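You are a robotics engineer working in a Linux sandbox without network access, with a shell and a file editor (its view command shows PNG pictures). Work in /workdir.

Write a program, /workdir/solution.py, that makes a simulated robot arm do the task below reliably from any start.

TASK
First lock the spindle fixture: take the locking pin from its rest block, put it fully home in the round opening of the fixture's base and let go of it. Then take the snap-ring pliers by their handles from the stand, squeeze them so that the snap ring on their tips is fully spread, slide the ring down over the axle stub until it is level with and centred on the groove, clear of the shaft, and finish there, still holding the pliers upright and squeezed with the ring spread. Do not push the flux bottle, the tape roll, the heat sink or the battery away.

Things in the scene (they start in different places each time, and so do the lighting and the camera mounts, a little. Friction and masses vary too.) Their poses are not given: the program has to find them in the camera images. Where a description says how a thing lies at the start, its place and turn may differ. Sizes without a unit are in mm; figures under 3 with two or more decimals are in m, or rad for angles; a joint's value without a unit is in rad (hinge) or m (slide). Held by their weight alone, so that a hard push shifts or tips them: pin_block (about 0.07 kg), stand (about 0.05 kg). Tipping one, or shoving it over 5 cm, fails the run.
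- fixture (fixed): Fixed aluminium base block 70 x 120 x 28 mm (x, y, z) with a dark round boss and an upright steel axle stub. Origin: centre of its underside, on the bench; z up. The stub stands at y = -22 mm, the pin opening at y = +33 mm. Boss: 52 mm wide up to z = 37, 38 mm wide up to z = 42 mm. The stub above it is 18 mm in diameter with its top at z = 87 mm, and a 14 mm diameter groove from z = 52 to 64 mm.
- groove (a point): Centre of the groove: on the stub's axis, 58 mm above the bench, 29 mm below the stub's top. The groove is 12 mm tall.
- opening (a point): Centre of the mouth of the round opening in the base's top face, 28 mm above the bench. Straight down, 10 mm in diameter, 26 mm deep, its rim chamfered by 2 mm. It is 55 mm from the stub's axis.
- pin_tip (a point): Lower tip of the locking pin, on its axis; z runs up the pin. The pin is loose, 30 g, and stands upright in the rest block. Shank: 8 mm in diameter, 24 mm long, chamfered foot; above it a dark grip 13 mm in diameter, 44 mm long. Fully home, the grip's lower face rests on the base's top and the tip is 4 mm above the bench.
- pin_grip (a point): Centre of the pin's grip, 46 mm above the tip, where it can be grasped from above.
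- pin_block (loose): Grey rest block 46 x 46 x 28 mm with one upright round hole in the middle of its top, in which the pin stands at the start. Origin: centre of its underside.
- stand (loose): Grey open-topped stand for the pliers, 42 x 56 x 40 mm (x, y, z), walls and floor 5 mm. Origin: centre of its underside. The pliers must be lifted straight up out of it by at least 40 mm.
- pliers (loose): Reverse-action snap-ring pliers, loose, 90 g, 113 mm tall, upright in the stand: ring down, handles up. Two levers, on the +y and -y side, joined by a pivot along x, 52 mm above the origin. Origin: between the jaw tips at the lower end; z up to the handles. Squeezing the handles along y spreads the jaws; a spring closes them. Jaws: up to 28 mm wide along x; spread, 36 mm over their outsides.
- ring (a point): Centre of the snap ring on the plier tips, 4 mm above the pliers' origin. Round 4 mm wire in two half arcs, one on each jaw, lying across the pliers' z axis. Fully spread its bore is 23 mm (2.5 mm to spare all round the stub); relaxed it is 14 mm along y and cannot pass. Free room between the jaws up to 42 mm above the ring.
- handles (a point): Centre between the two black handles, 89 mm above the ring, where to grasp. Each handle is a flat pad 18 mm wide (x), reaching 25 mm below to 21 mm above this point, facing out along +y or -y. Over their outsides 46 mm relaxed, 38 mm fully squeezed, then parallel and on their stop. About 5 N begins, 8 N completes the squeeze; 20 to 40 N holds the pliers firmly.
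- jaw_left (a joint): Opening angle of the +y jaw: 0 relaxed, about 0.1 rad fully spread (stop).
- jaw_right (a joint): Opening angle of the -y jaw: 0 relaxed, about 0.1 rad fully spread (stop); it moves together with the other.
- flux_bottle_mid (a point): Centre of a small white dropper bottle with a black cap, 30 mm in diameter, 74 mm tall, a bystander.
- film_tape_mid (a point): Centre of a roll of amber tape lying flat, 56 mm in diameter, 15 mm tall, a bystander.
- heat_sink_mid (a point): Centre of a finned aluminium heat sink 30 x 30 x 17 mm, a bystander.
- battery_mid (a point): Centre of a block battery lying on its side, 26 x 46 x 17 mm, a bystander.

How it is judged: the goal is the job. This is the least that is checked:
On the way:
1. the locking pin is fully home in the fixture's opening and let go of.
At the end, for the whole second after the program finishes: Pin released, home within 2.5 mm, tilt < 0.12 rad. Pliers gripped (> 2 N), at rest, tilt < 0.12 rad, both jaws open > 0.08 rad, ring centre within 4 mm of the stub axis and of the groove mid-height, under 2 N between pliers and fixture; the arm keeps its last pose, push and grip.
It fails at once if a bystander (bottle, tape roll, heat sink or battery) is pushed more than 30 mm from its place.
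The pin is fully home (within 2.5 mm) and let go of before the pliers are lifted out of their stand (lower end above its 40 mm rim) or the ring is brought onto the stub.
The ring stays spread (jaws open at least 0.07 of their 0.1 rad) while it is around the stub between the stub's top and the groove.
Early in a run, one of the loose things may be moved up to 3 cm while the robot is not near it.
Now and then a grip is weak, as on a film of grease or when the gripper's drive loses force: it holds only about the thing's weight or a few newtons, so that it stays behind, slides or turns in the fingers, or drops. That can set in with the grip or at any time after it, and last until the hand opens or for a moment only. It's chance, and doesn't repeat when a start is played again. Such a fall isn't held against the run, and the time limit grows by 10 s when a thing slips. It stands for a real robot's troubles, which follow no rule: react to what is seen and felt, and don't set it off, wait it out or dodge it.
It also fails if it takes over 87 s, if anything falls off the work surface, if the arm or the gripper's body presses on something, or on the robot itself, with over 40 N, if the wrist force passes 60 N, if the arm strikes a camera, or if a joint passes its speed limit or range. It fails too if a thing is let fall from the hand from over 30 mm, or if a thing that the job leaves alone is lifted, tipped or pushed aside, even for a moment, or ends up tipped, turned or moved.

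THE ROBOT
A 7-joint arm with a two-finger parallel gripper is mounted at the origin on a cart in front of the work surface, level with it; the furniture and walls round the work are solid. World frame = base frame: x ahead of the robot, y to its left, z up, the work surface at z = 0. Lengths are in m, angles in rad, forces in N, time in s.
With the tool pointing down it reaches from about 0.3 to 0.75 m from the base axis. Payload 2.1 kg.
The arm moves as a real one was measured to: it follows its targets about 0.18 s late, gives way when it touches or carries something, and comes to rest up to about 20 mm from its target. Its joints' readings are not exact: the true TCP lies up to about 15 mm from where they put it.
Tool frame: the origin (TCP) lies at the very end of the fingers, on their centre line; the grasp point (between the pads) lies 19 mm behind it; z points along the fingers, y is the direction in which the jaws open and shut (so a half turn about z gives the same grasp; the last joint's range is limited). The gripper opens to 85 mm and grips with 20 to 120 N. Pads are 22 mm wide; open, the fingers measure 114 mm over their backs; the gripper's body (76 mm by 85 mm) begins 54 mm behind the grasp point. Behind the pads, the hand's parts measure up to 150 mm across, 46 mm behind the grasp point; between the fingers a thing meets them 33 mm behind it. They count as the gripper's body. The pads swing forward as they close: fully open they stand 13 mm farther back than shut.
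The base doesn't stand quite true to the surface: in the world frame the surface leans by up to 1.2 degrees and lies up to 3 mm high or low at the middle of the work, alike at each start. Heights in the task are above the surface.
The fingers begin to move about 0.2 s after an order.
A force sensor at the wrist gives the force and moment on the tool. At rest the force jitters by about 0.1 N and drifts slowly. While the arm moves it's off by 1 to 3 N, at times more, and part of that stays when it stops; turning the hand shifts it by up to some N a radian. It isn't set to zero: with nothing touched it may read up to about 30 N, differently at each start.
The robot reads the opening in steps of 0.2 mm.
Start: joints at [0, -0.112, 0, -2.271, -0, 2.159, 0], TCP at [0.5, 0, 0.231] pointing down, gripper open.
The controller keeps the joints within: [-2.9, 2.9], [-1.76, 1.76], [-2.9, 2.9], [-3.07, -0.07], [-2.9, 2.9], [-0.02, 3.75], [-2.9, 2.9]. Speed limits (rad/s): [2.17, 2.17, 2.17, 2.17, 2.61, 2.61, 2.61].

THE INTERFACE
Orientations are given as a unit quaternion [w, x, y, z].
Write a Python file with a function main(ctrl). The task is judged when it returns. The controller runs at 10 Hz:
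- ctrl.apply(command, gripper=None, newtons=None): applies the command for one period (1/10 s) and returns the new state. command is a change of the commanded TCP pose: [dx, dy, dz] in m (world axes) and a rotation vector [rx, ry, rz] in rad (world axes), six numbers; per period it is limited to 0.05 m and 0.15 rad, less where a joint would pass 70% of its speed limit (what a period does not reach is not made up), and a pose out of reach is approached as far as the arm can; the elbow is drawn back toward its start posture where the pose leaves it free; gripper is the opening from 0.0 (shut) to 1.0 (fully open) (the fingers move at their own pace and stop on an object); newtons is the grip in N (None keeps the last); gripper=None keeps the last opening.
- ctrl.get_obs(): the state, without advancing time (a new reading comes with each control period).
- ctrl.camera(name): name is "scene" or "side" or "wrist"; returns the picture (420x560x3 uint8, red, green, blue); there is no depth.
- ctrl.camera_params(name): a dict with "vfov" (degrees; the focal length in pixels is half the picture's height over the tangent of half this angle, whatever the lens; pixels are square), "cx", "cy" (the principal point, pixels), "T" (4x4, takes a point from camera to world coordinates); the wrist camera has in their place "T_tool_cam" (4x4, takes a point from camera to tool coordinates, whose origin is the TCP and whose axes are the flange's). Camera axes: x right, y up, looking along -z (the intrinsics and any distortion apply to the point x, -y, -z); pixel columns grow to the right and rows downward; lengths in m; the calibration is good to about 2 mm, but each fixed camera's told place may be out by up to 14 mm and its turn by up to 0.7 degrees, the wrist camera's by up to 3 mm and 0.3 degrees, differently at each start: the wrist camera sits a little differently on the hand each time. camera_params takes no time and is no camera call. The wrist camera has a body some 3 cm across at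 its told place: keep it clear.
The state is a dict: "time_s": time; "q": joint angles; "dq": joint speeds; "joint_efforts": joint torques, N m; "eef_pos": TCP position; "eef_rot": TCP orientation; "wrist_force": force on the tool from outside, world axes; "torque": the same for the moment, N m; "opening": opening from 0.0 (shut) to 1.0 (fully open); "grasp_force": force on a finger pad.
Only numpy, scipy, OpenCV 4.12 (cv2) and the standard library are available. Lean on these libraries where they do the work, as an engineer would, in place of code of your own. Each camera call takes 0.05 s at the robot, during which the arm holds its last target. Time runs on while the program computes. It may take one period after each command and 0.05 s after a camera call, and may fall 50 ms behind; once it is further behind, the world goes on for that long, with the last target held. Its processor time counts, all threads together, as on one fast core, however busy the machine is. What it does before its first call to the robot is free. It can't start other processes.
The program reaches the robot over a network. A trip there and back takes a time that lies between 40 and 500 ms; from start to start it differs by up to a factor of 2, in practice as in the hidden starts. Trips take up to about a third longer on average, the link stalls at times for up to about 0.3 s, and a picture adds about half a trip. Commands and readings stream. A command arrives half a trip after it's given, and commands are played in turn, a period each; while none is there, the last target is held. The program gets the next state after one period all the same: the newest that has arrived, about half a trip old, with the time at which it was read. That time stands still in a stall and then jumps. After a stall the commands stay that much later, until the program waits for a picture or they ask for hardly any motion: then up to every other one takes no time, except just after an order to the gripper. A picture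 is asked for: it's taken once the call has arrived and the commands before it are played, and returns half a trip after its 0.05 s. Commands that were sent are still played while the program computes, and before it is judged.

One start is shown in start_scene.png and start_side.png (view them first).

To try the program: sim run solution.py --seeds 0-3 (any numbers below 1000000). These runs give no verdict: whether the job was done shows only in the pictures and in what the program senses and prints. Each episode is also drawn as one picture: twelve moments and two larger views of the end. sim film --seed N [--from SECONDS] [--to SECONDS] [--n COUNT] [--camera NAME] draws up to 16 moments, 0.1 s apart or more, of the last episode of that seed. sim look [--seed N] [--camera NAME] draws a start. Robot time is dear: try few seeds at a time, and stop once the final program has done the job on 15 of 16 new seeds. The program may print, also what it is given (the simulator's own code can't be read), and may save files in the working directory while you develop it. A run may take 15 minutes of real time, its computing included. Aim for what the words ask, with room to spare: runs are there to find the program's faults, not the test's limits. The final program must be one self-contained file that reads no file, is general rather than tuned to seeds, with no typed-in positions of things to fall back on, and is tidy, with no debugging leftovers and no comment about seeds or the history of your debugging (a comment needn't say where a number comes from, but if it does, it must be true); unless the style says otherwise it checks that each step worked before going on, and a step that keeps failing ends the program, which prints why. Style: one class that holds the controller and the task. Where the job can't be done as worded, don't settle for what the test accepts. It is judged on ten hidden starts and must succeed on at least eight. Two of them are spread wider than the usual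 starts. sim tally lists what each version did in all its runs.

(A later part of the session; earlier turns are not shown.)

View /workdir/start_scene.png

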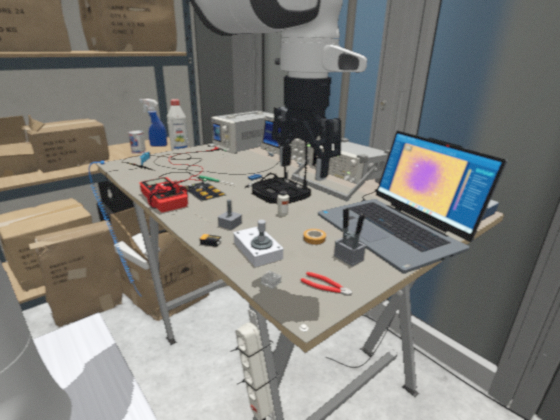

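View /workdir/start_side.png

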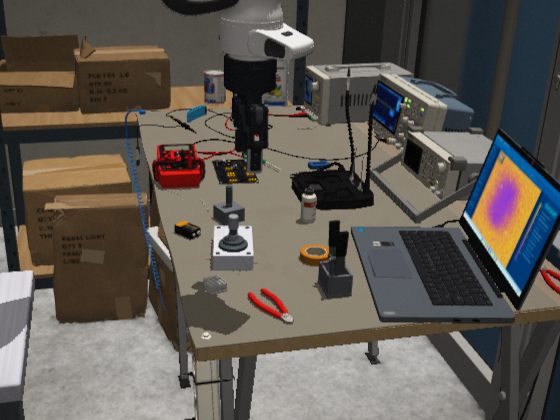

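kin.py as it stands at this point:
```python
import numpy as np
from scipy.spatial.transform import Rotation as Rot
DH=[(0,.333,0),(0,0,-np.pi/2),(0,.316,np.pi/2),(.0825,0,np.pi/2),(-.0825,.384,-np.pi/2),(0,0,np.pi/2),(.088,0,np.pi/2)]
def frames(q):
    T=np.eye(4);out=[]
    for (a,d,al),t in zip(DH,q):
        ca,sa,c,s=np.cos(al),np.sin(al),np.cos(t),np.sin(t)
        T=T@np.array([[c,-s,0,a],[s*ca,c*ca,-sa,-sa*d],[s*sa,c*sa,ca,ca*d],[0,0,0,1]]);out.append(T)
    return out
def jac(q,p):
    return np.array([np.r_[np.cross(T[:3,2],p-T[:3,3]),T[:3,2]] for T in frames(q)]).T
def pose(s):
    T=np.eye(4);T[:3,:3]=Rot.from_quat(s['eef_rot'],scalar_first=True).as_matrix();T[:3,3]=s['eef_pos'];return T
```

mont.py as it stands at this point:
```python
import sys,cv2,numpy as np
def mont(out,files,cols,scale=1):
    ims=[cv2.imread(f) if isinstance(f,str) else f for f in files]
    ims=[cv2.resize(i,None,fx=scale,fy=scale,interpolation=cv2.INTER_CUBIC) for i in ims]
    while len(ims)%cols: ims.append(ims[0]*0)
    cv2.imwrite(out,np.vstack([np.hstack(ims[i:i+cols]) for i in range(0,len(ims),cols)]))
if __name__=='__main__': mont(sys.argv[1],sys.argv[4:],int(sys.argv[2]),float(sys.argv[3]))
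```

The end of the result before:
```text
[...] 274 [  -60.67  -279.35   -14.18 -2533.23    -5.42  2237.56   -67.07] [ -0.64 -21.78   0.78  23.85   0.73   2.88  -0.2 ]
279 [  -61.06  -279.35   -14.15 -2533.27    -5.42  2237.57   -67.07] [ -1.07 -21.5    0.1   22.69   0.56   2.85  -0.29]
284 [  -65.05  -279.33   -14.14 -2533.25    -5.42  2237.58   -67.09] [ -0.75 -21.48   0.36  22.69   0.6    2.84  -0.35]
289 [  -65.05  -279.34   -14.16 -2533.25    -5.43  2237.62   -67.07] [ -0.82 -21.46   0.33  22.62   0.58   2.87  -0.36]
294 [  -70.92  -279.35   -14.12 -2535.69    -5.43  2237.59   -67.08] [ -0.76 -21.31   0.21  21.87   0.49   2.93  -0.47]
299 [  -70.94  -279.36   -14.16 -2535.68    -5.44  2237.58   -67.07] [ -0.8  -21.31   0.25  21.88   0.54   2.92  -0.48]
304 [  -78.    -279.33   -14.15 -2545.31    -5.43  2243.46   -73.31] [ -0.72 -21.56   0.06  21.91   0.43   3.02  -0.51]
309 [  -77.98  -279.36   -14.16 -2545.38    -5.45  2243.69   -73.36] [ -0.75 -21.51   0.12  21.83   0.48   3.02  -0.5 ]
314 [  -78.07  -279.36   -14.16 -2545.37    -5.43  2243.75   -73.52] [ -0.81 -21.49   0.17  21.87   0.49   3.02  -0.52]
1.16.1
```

```bash
cd /workdir; cat > a3.py <<'E'
import pickle,glob
from kin import *
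np.set_printoptions(precision=4,suppress=True,linewidth=200)
P,log,shots=pickle.load(open(glob.glob('d/probe*')[0],'rb'))
w=P['wrist'];f=210/np.tan(np.radians(w['vfov']/2));print(f)
def bp(k,u,v,z):
    T=pose(shots[k][2])@w['T_tool_cam'];d=T[:3,:3]@[(u-w['cx'])/f,-(v-w['cy'])/f,-1];return T[:3,3]+d*(z-T[2,3])/d[2]
print(bp(6,277,208,.087),bp(6,342,155,.028),bp(6,514,222,.072),bp(8,322,295,.04))
E
python3 a3.py
```

```text
401.8465998652218
[0.4965 0.2346 0.087 ] [0.4699 0.2846 0.028 ] [0.5083 0.4022 0.072 ] [ 0.5894 -0.0053  0.04  ]
```

```bash
cd /workdir; cat > probe.py <<'E'
import numpy as np, pickle, time, os
from scipy.spatial.transform import Rotation as Rot
np.set_printoptions(precision=4,suppress=True,linewidth=200)
def main(ctrl):
    P={n:ctrl.camera_params(n) for n in('scene','side','wrist')}
    s=ctrl.get_obs()
    log=[];shots=[]
    cmd=np.r_[s['eef_pos'],0,0,0]
    def send(t,g=None,N=None):
        nonlocal cmd
        d=np.r_[t[:3]-cmd[:3],(Rot.from_rotvec(t[3:])*Rot.from_rotvec(cmd[3:]).inv()).as_rotvec()]
        s=ctrl.apply(d,g,N); cmd=t.copy()
        log.append((cmd.copy(),s,d))
    def go(p,n,hold,g=None,N=None):
        p0=cmd.copy();p=np.r_[p,0,0,0][:6]
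        for i in range(n+hold):
            u=min(1,(i+1)/n); u=u*u*(3-2*u)
            send(p0+(p-p0)*u,g,N)
    def shot(n='wrist'):
        im=ctrl.camera(n); b=ctrl.get_obs()
        print(n,b['time_s'],b['eef_pos'],cmd,b['opening'],b['grasp_force'],b['wrist_force'])
        shots.append((n,im,b))
    for p in([.5,.26,.2],[.5,.25,.13],[.5,.25,.14,0,0,.9],[.508,.402,.15,0,0,.6],[.508,.402,.10,0,0,.6],[.508,.402,.11,0,0,0],[.508,.3,.2]):
        go(p,15,6); shot()
    go([.589,-.005,.19,0,0,.3],20,6);shot()
    c=cmd.copy();rng=np.random.default_rng(0)
    for i in range(20):
        go(c+rng.uniform(-1,1,6)*[.006,.006,.006,.03,.03,.03],1,9)
    for i in range(20): send(c+(-1)**i*np.array([.002,.002,.004,.01,-.01,.015]))
    go([.589,-.005,.14,0,0,.3],8,6);shot()
    go([.589,-.005,.085,0,0,.3],10,6);shot()
    go(cmd,1,14,0,30);shot()
    go([.589,-.005,.2,0,0,.3],15,6);shot()
    go([.5,.15,.2,0,0,.3],15,6);shot()
    go([.4965,.2346,.185,0,0,.3],10,6);shot()
    go([.4965,.2346,.25,0,0,.3],10,0)
    go([.33,-.2,.36,0,0,.8],30,6);shot();shot('scene');shot('side')
    go([.33,-.2,.36,0,0,-.6],15,6);shot();shot('scene')
    pickle.dump((P,log,shots),open('/workdir/d/p2.pk','wb'))
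E
sim run probe.py --seeds 1; python3 -c "
import pickle;from mont import mont
P,log,shots=pickle.load(open('d/p2.pk','rb'))
mont('m1.png',[s[1][...,::-1].copy() for s in shots[:9]],3);mont('m2.png',[s[1][...,::-1].copy() for s in shots[9:]],3)"
```

View /workdir/m1.png

View /workdir/m2.png

```text
seed 1: ran (64.75 s)
  peaks (forces smoothed over 0.04 s; joint_speed as a share of its limit): {'wrist_N': 6.67, 'joint_speed': 0.47}
  printed:
    wrist 2.375 [0.4936 0.2585 0.1971] [0.5  0.26 0.2  0.   0.   0.  ] 0.9988992974238876 0.0 [ 1.2572 -7.1202 -3.5306]
    wrist 4.8583 [0.4981 0.2513 0.1298] [0.5  0.25 0.13 0.   0.   0.  ] 0.9988992974238876 0.0 [ 1.1221 -7.0882 -3.272 ]
    wrist 7.3417 [0.4982 0.2531 0.1322] [0.5  0.25 0.14 0.   0.   0.9 ] 0.9988992974238876 0.0 [ 2.5845 -4.7151 -3.4194]
    wrist 9.8083 [0.5048 0.4013 0.1466] [0.508 0.402 0.15  0.    0.    0.6  ] 0.9988992974238876 0.0 [ 2.2784 -5.8282 -3.1155]
    wrist 12.2833 [0.5054 0.3996 0.0987] [0.508 0.402 0.1   0.    0.    0.6  ] 0.9988992974238876 0.0 [ 2.4582 -5.8699 -3.4274]
    wrist 14.7667 [0.5083 0.3989 0.1018] [0.508 0.402 0.11  0.    0.    0.   ] 0.9988992974238876 0.0 [ 1.3836 -7.0305 -3.2908]
    wrist 17.25 [0.5135 0.3066 0.194 ] [0.508 0.3   0.2   0.    0.    0.   ] 0.9988992974238876 0.0 [ 1.2321 -7.2279 -3.3949]
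    wrist 20.225 [ 0.5813 -0.0046  0.1877] [ 0.589 -0.005  0.19   0.     0.     0.3  ] 0.9988992974238876 0.0 [ 1.9154 -6.4453 -3.124 ]
    wrist 44.0167 [ 0.5877 -0.0035  0.1381] [ 0.589 -0.005  0.14   0.     0.     0.3  ] 0.9988992974238876 0.0 [ 2.0955 -6.6914 -3.0236]
    wrist 45.9833 [ 0.5876 -0.0034  0.0838] [ 0.589 -0.005  0.085  0.     0.     0.3  ] 0.9988992974238876 0.0 [ 1.8278 -6.7199 -3.1862]
    wrist 47.8667 [ 0.5891 -0.0034  0.086 ] [ 0.589 -0.005  0.085  0.     0.     0.3  ] 0.43734192037470726 34.34187339618802 [ 1.6848 -6.4308 -0.6154]
    wrist 50.35 [ 0.5901 -0.0037  0.1907] [ 0.589 -0.005  0.2    0.     0.     0.3  ] 0.43734192037470726 34.08196724485606 [ 1.8455 -7.1634 -3.8067]
    wrist 52.825 [0.5032 0.1486 0.1936] [0.5  0.15 0.2  0.   0.   0.3 ] 0.43734192037470726 34.06996064353734 [ 1.8728 -6.5194 -3.8661]
    wrist 54.8 [0.4896 0.2303 0.1811] [0.4965 0.2346 0.185  0.     0.     0.3   ] 0.43734192037470726 34.07474217005074 [ 2.044  -6.8696 -4.2976]
    wrist 59.7667 [ 0.3289 -0.199   0.3551] [ 0.33 -0.2   0.36  0.    0.    0.8 ] 0.43734192037470726 34.05593752395362 [ 2.3012 -5.3598 -3.8246]
    scene 60.1333 [ 0.3288 -0.1991  0.3546] [ 0.33 -0.2   0.36  0.    0.    0.8 ] 0.43734192037470726 34.05803510919213 [ 2.2728 -5.4798 -4.1584]
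    side 60.5 [ 0.3288 -0.1991  0.3546] [ 0.33 -0.2   0.36  0.    0.    0.8 ] 0.43734192037470726 34.058560989797115 [ 2.3956 -5.5176 -4.1364]
    wrist 62.9833 [ 0.3254 -0.1996  0.3557] [ 0.33 -0.2   0.36  0.    0.   -0.6 ] 0.43734192037470726 34.09834372345358 [-0.3744 -8.0969 -4.189 ]
    scene 63.35 [ 0.3254 -0.1996  0.3557] [ 0.33 -0.2   0.36  0.    0.   -0.6 ] 0.43734192037470726 34.09686750266701 [-0.2959 -8.2482 -4.1501]
seed 1 drawn, picture: /workdir/pics/film_2_1.png
1 run
```

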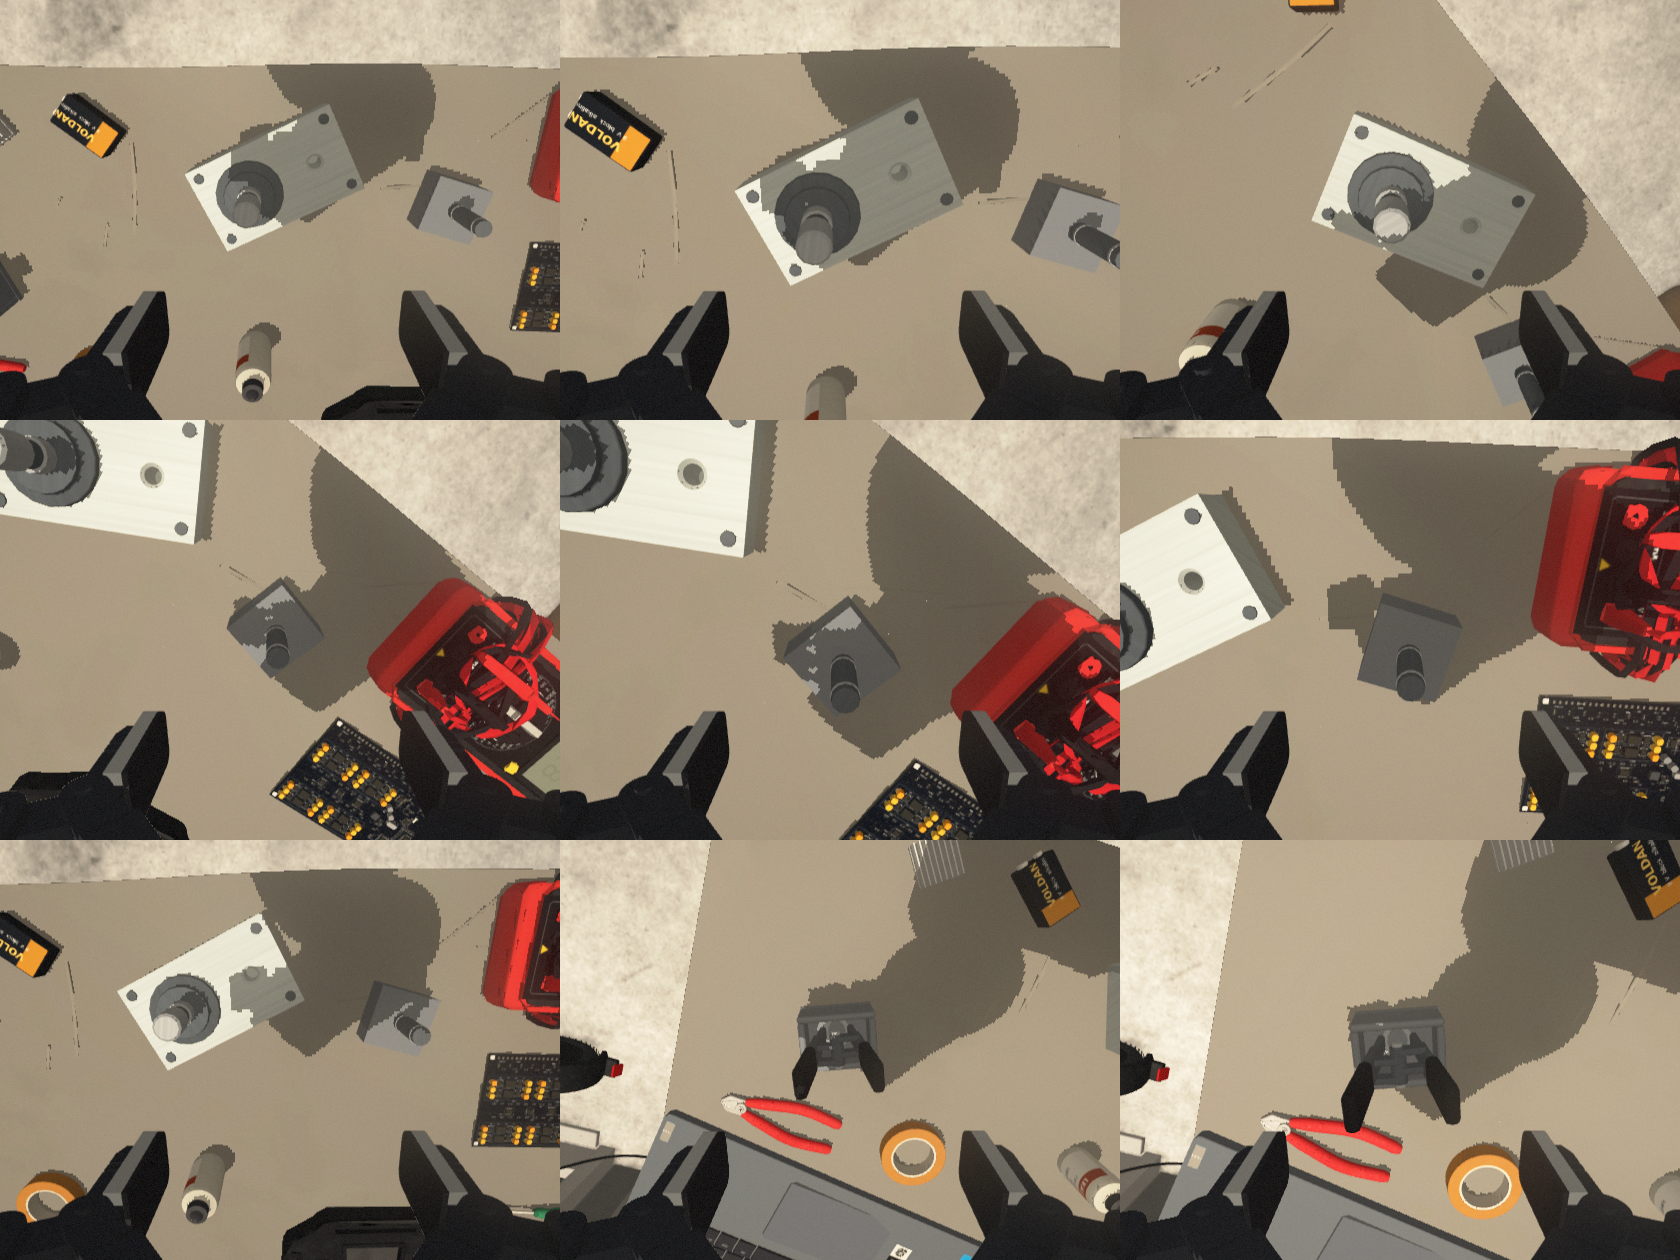

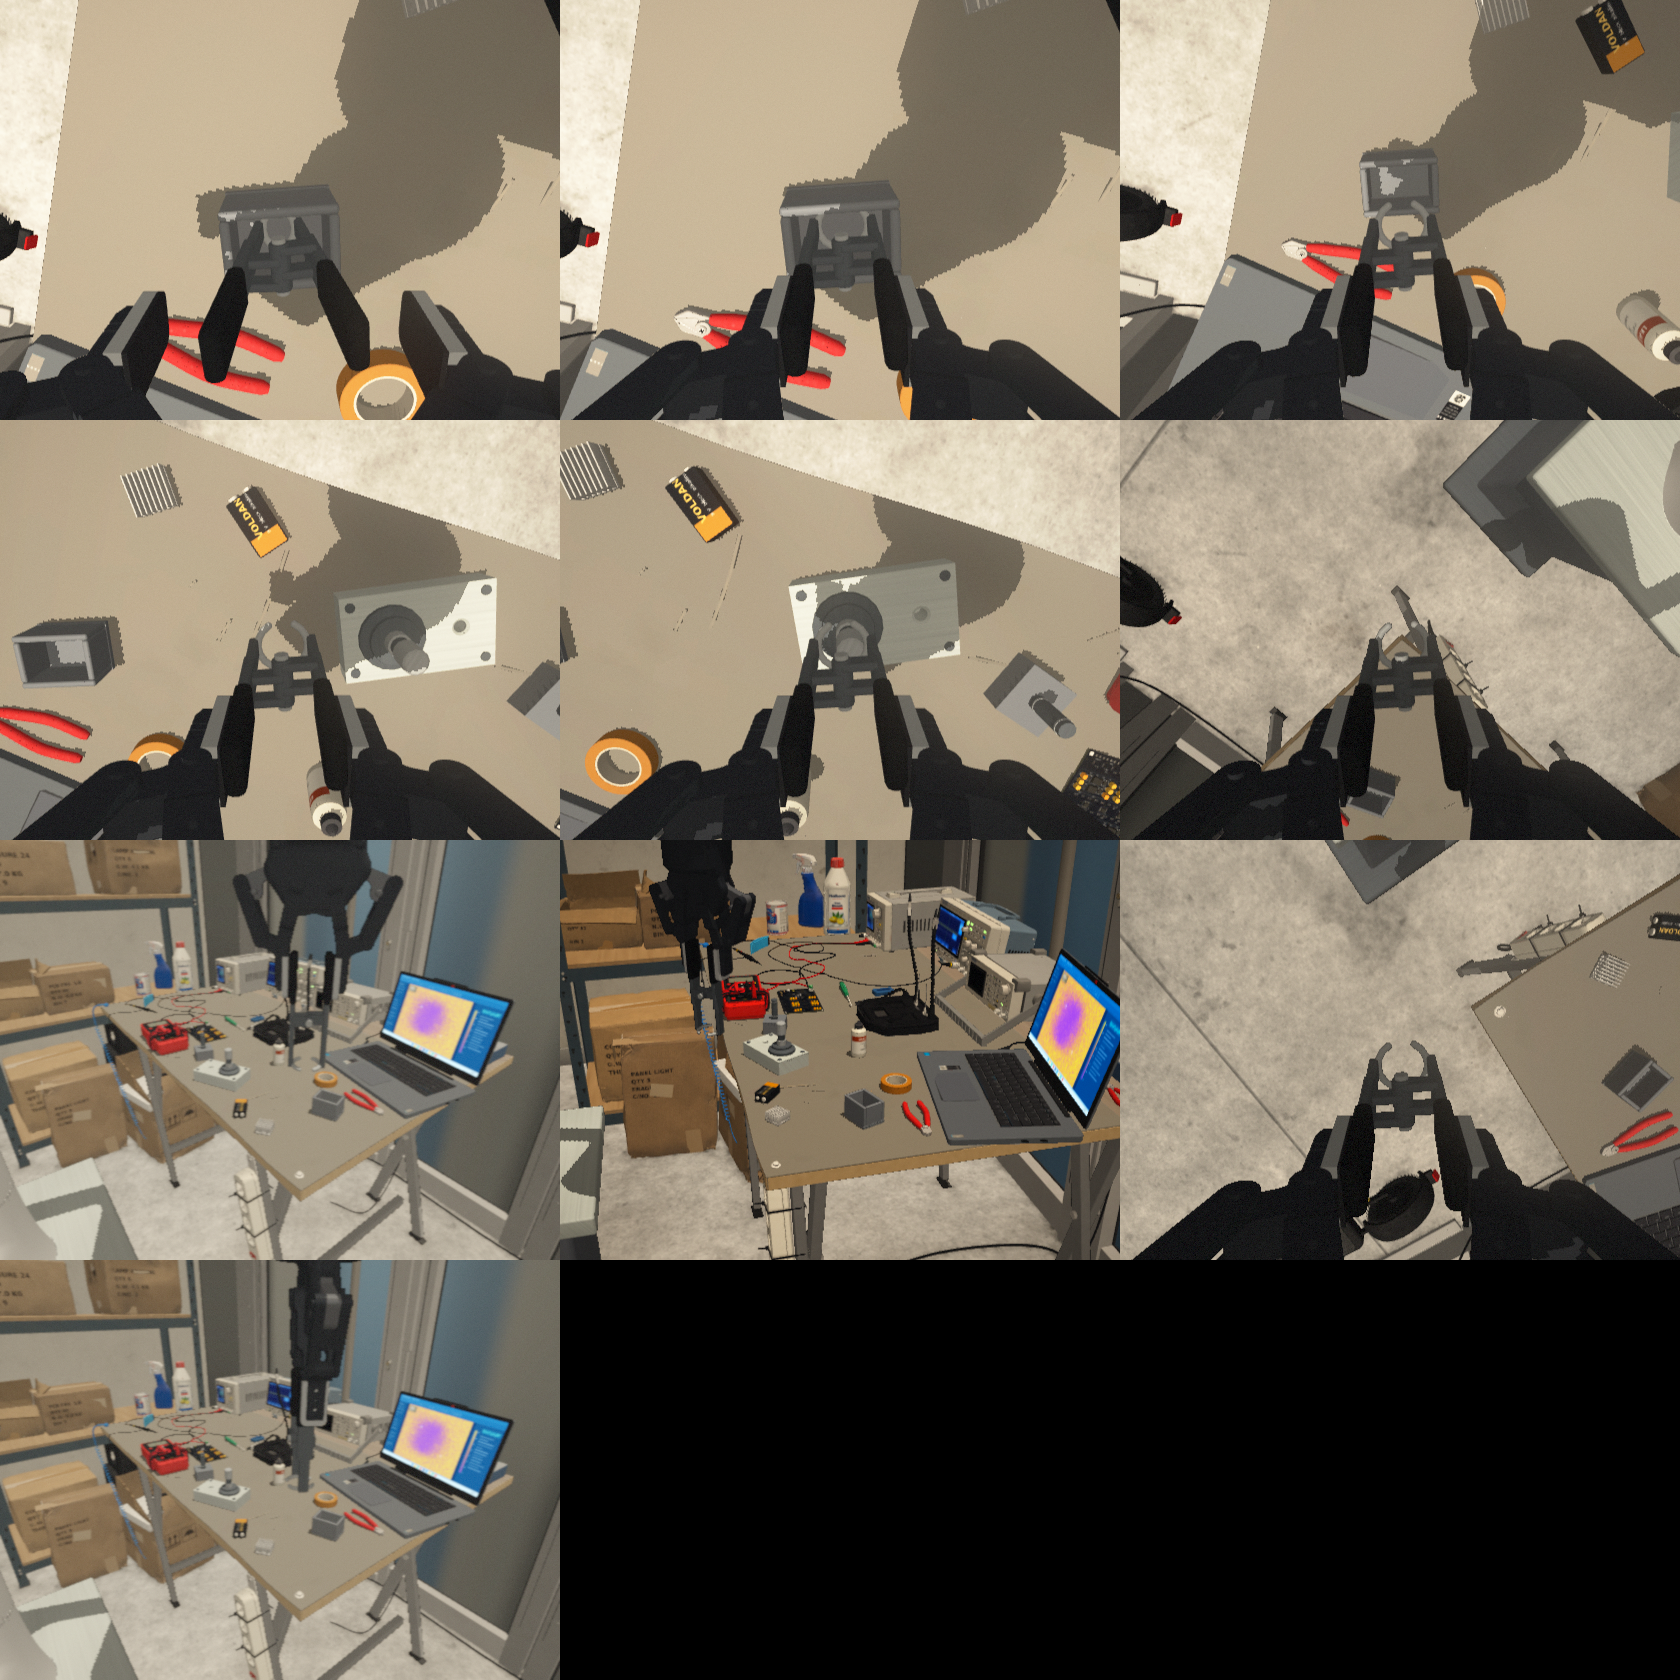

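```bash
cd /workdir; python3 -c "
import pickle,numpy as np;from mont import mont
P,log,shots=pickle.load(open('d/p2.pk','rb'))
def c(k,u,v,r=100): return (255*(shots[k][1][v-r:v+r,u-r:u+r,::-1]/255)**.7).astype('u1')
mont('m1.png',[c(17,282,285),c(9,282,280),c(15,310,160),c(4,282,240),c(1,275,200),c(8,282,220)],3,3.3)"
cat > a4.py <<'E'
import pickle
from kin import *
np.set_printoptions(precision=2,suppress=True,linewidth=200)
P,log,shots=pickle.load(open('d/p2.pk','rb'))
i0=7*21+26
idx=[i0+10*k+9 for k in range(6,20)]
R0=pose(log[0][1])[:3,:3]
E=[];Tq=[]
for i in idx:
    c,s,d=log[i];T=pose(s)
    e=np.r_[c[:3]-T[:3,3],Rot.from_matrix(Rot.from_rotvec(c[3:]).as_matrix()@R0@T[:3,:3].T).as_rotvec()]
    print(e*1e3,s['q']*1e3,s['joint_efforts'])
for c,s,d in log[i0+198:i0+224]: print(c*1e3,s['eef_pos']*1e3,s['q']*1e3,s['joint_efforts'],s['wrist_force'])
# emulate IK
def fk(q):
    T=frames(q)[-1].copy();T[:3,3]+=T[:3,2]*.2804;return T
q0=np.array([0,-.112,0,-2.271,0,2.159,0])
def emu(k):
    q=log[0][1]['q'].copy();out=[]
    for c,s,d in log:
        T=fk(q);Rt=Rot.from_rotvec(d[3:]).as_matrix()@T[:3,:3];pt=T[:3,3]+d[:3]
        J=jac(q,T[:3,3]);q=q+(np.eye(7)-np.linalg.pinv(J)@J)@(q0-q)*k
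        for _ in range(3):
            T=fk(q);q=q+np.linalg.pinv(jac(q,T[:3,3]))@np.r_[pt-T[:3,3],Rot.from_matrix(Rt@T[:3,:3].T).as_rotvec()]
        out.append(q)
    return np.array(out)
still=[i for i in range(8,i0+230) if all(np.abs(log[j][2]).max()<1e-9 for j in range(i-5,i+1))]
for k in (.02,.03,.04,.05,.06):
    Q=emu(k);A=[];b=[]
    for i in still:
        s=log[i][1];q=s['q'];F=frames(q);e=Q[i-3]-q
        for off in (0.107,):
            J=jac(q,F[-1][:3,3]+F[-1][:3,2]*off)
        cols=[J[:3].T@J[:3]@e,J[3:].T@J[3:]@e]+list(np.diag(e))+list(np.eye(7))
        for l in range(1,7):
            for a in range(3):
                cols.append(np.array([np.cross(F[j][:3,2],F[l][:3,a])[2]*(j<=l) for j in range(7)]))
        A.append(np.array(cols).T);b.append(s['joint_efforts'])
    A=np.vstack(A);b=np.hstack(b);x=np.linalg.lstsq(A,b,rcond=1e-9)[0]
    print(k,(A@x-b).reshape(-1,7).std(0),x[:9])
E
python3 a4.py
```

View /workdir/m1.png

```text
[ -1.65  -2.42   7.21 -19.62  -4.34 -15.04] [   16.77   205.06   -17.57 -1986.63    15.97  2181.07  -314.1 ] [  0.06 -38.91   0.86  23.55  -0.37   2.53   0.49]
[ -0.95   1.63   2.63  15.12 -13.73  12.48] [   -1.18   205.03   -17.55 -1993.49    15.87  2194.13  -322.54] [ -0.36 -37.91   1.04  22.43   1.23   3.07  -0.5 ]
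[ -4.1   -2.99   8.24 -20.6    8.18 -15.69] [   12.91   204.92   -10.34 -1993.48     3.7   2183.33  -288.76] [  0.11 -38.82   0.62  23.62  -0.38   1.91   0.54]
[ -3.13   1.07   4.93  14.12 -15.36   8.58] [   -9.17   204.97   -10.39 -1997.83     8.32  2197.76  -288.76] [ -0.27 -38.72   0.5   22.41   1.31   3.08  -0.39]
[ -1.21   0.41   2.88   0.48 -13.38  18.78] [   -9.14   204.96    -8.38 -2004.08     8.31  2203.63  -313.82] [  0.33 -37.86   1.15  22.35   0.44   3.07  -0.52]
[ -3.73  -3.52   6.16 -18.31   1.59  -2.5 ] [   10.07   204.93    -0.98 -2004.07    -8.71  2203.61  -313.87] [  0.1  -38.44   0.53  22.98  -0.39   2.28   0.14]
[-0.83 -3.17  7.78  0.64  4.18  1.86] [    9.72   204.92    -0.96 -2004.1     -8.73  2203.62  -313.87] [ -0.78 -38.51  -0.05  23.99   0.57   2.2   -0.17]
[ 0.59 -1.15  6.15  6.67 10.05  2.6 ] [    0.73   204.95    -5.31 -1993.49    -8.71  2203.64  -313.87] [ -0.49 -37.83   0.15  24.3    0.92   1.99  -0.22]
[ -4.62  -0.     5.59  15.11 -11.32  11.39] [   -3.31   202.18    -5.3  -1997.18    17.3   2203.62  -321.1 ] [ -0.71 -38.88   0.48  22.39   1.29   2.89  -0.51]
[ 3.06  0.2   3.8   2.21 12.79 18.38] [   -3.31   224.01    -1.19 -1978.39    17.27  2180.29  -323.73] [  0.3  -37.31   1.13  24.24   0.5    1.86  -0.53]
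[ -5.43   0.25   5.28   4.18  -4.2  -24.14] [   -3.32   201.79    -1.19 -1987.58    17.28  2179.92  -322.53] [ -0.4  -38.69   0.24  22.5    1.05   2.58   0.52]
[  2.34  -1.04  -0.08 -12.17 -10.71  16.63] [   -2.74   205.53    -0.59 -1987.91    17.27  2182.59  -322.55] [  0.67 -36.74   1.14  22.64  -0.19   3.04  -0.37]
[ -5.58  -3.36   5.33 -21.68  -1.44 -15.72] [    5.82   205.53    -0.54 -1990.63   -10.93  2182.58  -275.2 ] [  0.43 -38.55   0.1   22.39  -0.37   2.35   0.5 ]
[  0.66  -4.42   6.28 -19.88  10.81 -10.25] [    5.83   205.52    -3.12 -1983.92   -10.97  2180.52  -275.2 ] [  0.12 -37.8   -0.14  24.34  -0.31   1.92   0.32]
[592.1   -4.85 195.15 -26.04  20.48 274.  ] [591.43  -0.41 188.87] [    5.82   205.51    -3.11 -1983.92   -10.93  2180.51  -275.17] [  0.08 -37.81  -0.13  24.37  -0.32   1.92   0.29] [ 1.68 -6.7  -3.35]
[592.1   -4.85 195.15 -26.04  20.48 274.  ] [591.43  -0.42 188.87] [    5.83   205.52    -3.12 -1983.92   -10.97  2180.52  -275.2 ] [  0.12 -37.8   -0.14  24.34  -0.31   1.92   0.32] [ 1.66 -6.59 -3.06]
[591.  -3. 194.  10. -10. 315.] [591.43  -0.38 188.86] [    5.86   205.53    -3.1  -1983.92   -10.93  2180.53  -275.16] [  0.1  -37.78  -0.14  24.36  -0.35   1.92   0.32] [ 1.49 -6.78 -3.23]
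[587.  -7. 186. -10.  10. 285.] [591.43  -0.43 188.88] [    5.82   205.49    -3.14 -1983.94   -10.9   2180.53  -275.18] [  0.09 -37.81  -0.13  24.38  -0.35   1.92   0.3 ] [ 1.72 -6.73 -3.1 ]
[591.  -3. 194.  10. -10. 315.] [591.41  -0.38 188.86] [    5.85   205.49    -3.09 -1983.97   -10.94  2180.5   -275.16] [  0.13 -37.79  -0.13  24.36  -0.33   1.91   0.29] [ 1.49 -6.66 -2.96]
[587.  -7. 186. -10.  10. 285.] [591.42  -0.47 188.86] [    5.71   205.53    -3.13 -1983.92   -10.88  2180.49  -277.2 ] [ -1.38 -38.59  -0.38  23.08   1.45   3.06  -0.69] [ 1.67 -6.7  -3.2 ]
[591.  -3. 194.  10. -10. 315.] [591.16  -1.42 188.6 ] [    4.76   205.48    -3.92 -1984.56   -10.33  2180.52  -282.92] [ -0.87 -36.45  -0.39  21.64   0.43   2.54  -0.03] [ 2.18 -6.94 -3.05]
[587.  -7. 186. -10.  10. 285.] [590.24  -2.7  187.66] [    3.92   205.51    -5.22 -1986.63   -10.24  2180.49  -285.15] [ -0.63 -38.89   0.37  23.47   1.44   3.17  -0.65] [ 1.71 -6.5  -3.68]
[591.  -3. 194.  10. -10. 315.] [590.06  -3.25 187.47] [    3.02   205.52    -5.44 -1987.07    -9.65  2180.58  -288.97] [ -0.66 -36.65  -0.19  21.84   0.46   2.6    0.1 ] [ 1.85 -6.84 -2.59]
[587.  -7. 186. -10.  10. 285.] [589.66  -3.47 187.07] [    2.94   205.48    -5.75 -1988.03    -9.56  2180.65  -289.85] [ -0.69 -39.     0.42  23.63   1.42   3.16  -0.63] [ 2.19 -6.93 -3.02]
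[591.  -3. 194.  10. -10. 315.] [589.71  -3.4  187.03] [    2.94   205.43    -5.77 -1988.28    -9.09  2181.2   -291.96] [ -0.76 -36.66  -0.34  21.9    0.45   2.61   0.14] [ 2.21 -6.52 -2.62]
[587.  -7. 186. -10.  10. 285.] [589.46  -3.41 186.78] [    2.94   205.44    -5.77 -1988.84    -9.11  2181.18  -291.94] [ -0.67 -38.48   0.29  23.25   1.16   3.06  -0.53] [ 1.97 -6.86 -3.32]
[591.  -3. 194.  10. -10. 315.] [589.61  -3.39 186.81] [    2.91   205.39    -5.82 -1988.96    -8.73  2181.85  -293.77] [ -0.78 -36.88  -0.28  22.07   0.52   2.64   0.13] [ 2.04 -6.64 -2.64]
[587.  -7. 186. -10.  10. 285.] [589.46  -3.4  186.64] [    2.9    205.37    -5.85 -1989.39    -8.69  2182.01  -294.07] [ -0.68 -39.05   0.46  23.74   1.43   3.13  -0.62] [ 1.51 -6.48 -2.97]
[591.  -3. 194.  10. -10. 315.] [589.58  -3.35 186.68] [    2.9    205.34    -5.85 -1989.44    -8.43  2182.46  -295.03] [ -0.78 -37.09  -0.21  22.2    0.6    2.67   0.09] [ 2.03 -6.73 -2.59]
[587.  -7. 186. -10.  10. 285.] [589.44  -3.38 186.52] [    2.84   205.32    -5.85 -1989.85    -8.38  2182.63  -295.23] [ -0.71 -39.08   0.5   23.78   1.38   3.14  -0.63] [ 1.96 -6.83 -3.17]
[591.  -3. 194.  10. -10. 315.] [589.49  -3.35 186.52] [    2.87   205.29    -5.89 -1989.96    -8.21  2182.95  -295.94] [ -0.84 -36.75  -0.29  22.     0.47   2.55   0.28] [ 1.6  -6.58 -2.54]
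[587.  -7. 186. -10.  10. 285.] [589.39  -3.36 186.39] [    2.83   205.31    -5.87 -1990.22    -8.22  2182.99  -295.94] [ -0.69 -38.71   0.39  23.52   1.22   3.06  -0.5 ] [ 1.62 -6.79 -2.62]
[591.  -3. 194.  10. -10. 315.] [589.46  -3.38 186.41] [    2.8    205.26    -5.9  -1990.31    -8.08  2183.35  -296.62] [ -0.87 -36.96  -0.23  22.15   0.49   2.6    0.17] [ 1.88 -6.88 -2.61]
[587.  -7. 186. -10.  10. 285.] [589.4   -3.37 186.35] [    2.8    205.21    -5.9  -1990.54    -8.04  2183.51  -296.72] [ -0.73 -39.11   0.53  23.82   1.4    3.17  -0.62] [ 1.91 -6.6  -2.99]
[591.  -3. 194.  10. -10. 315.] [589.46  -3.38 186.38] [    2.77   205.19    -5.92 -1990.55    -7.92  2183.7   -297.17] [ -0.83 -37.34  -0.03  22.44   0.66   2.69   0.08] [ 1.74 -6.67 -2.88]
[587.  -7. 186. -10.  10. 285.] [589.37  -3.39 186.29] [    2.72   205.14    -5.91 -1990.83    -7.88  2183.81  -297.24] [ -0.72 -39.12   0.55  23.89   1.4    3.16  -0.57] [ 1.7  -6.88 -2.87]
[587.09  -6.91 184.02  -9.57   9.57 285.64] [589.41  -3.42 186.3 ] [    2.7    205.12    -5.95 -1990.86    -7.83  2184.    -297.65] [ -0.83 -37.15  -0.1   22.28   0.57   2.63   0.15] [ 1.95 -6.68 -2.93]
[587.31  -6.69 178.81  -8.44   8.44 287.34] [589.37  -3.42 186.27] [    2.64   205.07    -5.91 -1991.03    -7.8   2184.07  -297.69] [ -0.7  -39.13   0.56  23.89   1.39   3.15  -0.59] [ 1.71 -6.78 -3.09]
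[587.63  -6.37 171.45  -6.84   6.84 289.75] [589.36  -3.43 186.22] [    2.61   205.08    -5.91 -1991.14    -7.71  2184.23  -298.02] [ -0.86 -36.92  -0.15  22.16   0.52   2.57   0.22] [ 2.13 -6.47 -2.91]
[588.   -6.  163.   -5.    5.  292.5] [588.77  -3.53 185.65] [    2.44   205.05    -5.91 -1992.48    -7.74  2184.2   -297.96] [ -0.8  -36.65  -0.18  22.19   0.41   2.73   0.28] [ 2.07 -6.64 -2.86]
0.02 [0.38 0.14 0.25 0.18 0.38 0.1  0.09] [398.05  18.41   3.2   26.1   -2.1   26.99  13.24  22.66   5.23]
0.03 [0.36 0.14 0.26 0.17 0.37 0.1  0.09] [401.74  18.62   4.14  25.79  -1.91  26.91  13.69  22.65   5.32]
0.04 [0.35 0.14 0.26 0.17 0.37 0.09 0.09] [402.85  18.76   4.57  25.64  -1.85  26.99  13.77  22.6    5.35]
0.05 [0.35 0.14 0.26 0.16 0.37 0.09 0.09] [403.1   18.84   4.74  25.59  -1.87  27.07  13.75  22.55   5.35]
0.06 [0.34 0.14 0.26 0.16 0.37 0.09 0.09] [403.06  18.9    4.81  25.61  -1.91  27.14  13.71  22.52   5.35]
```

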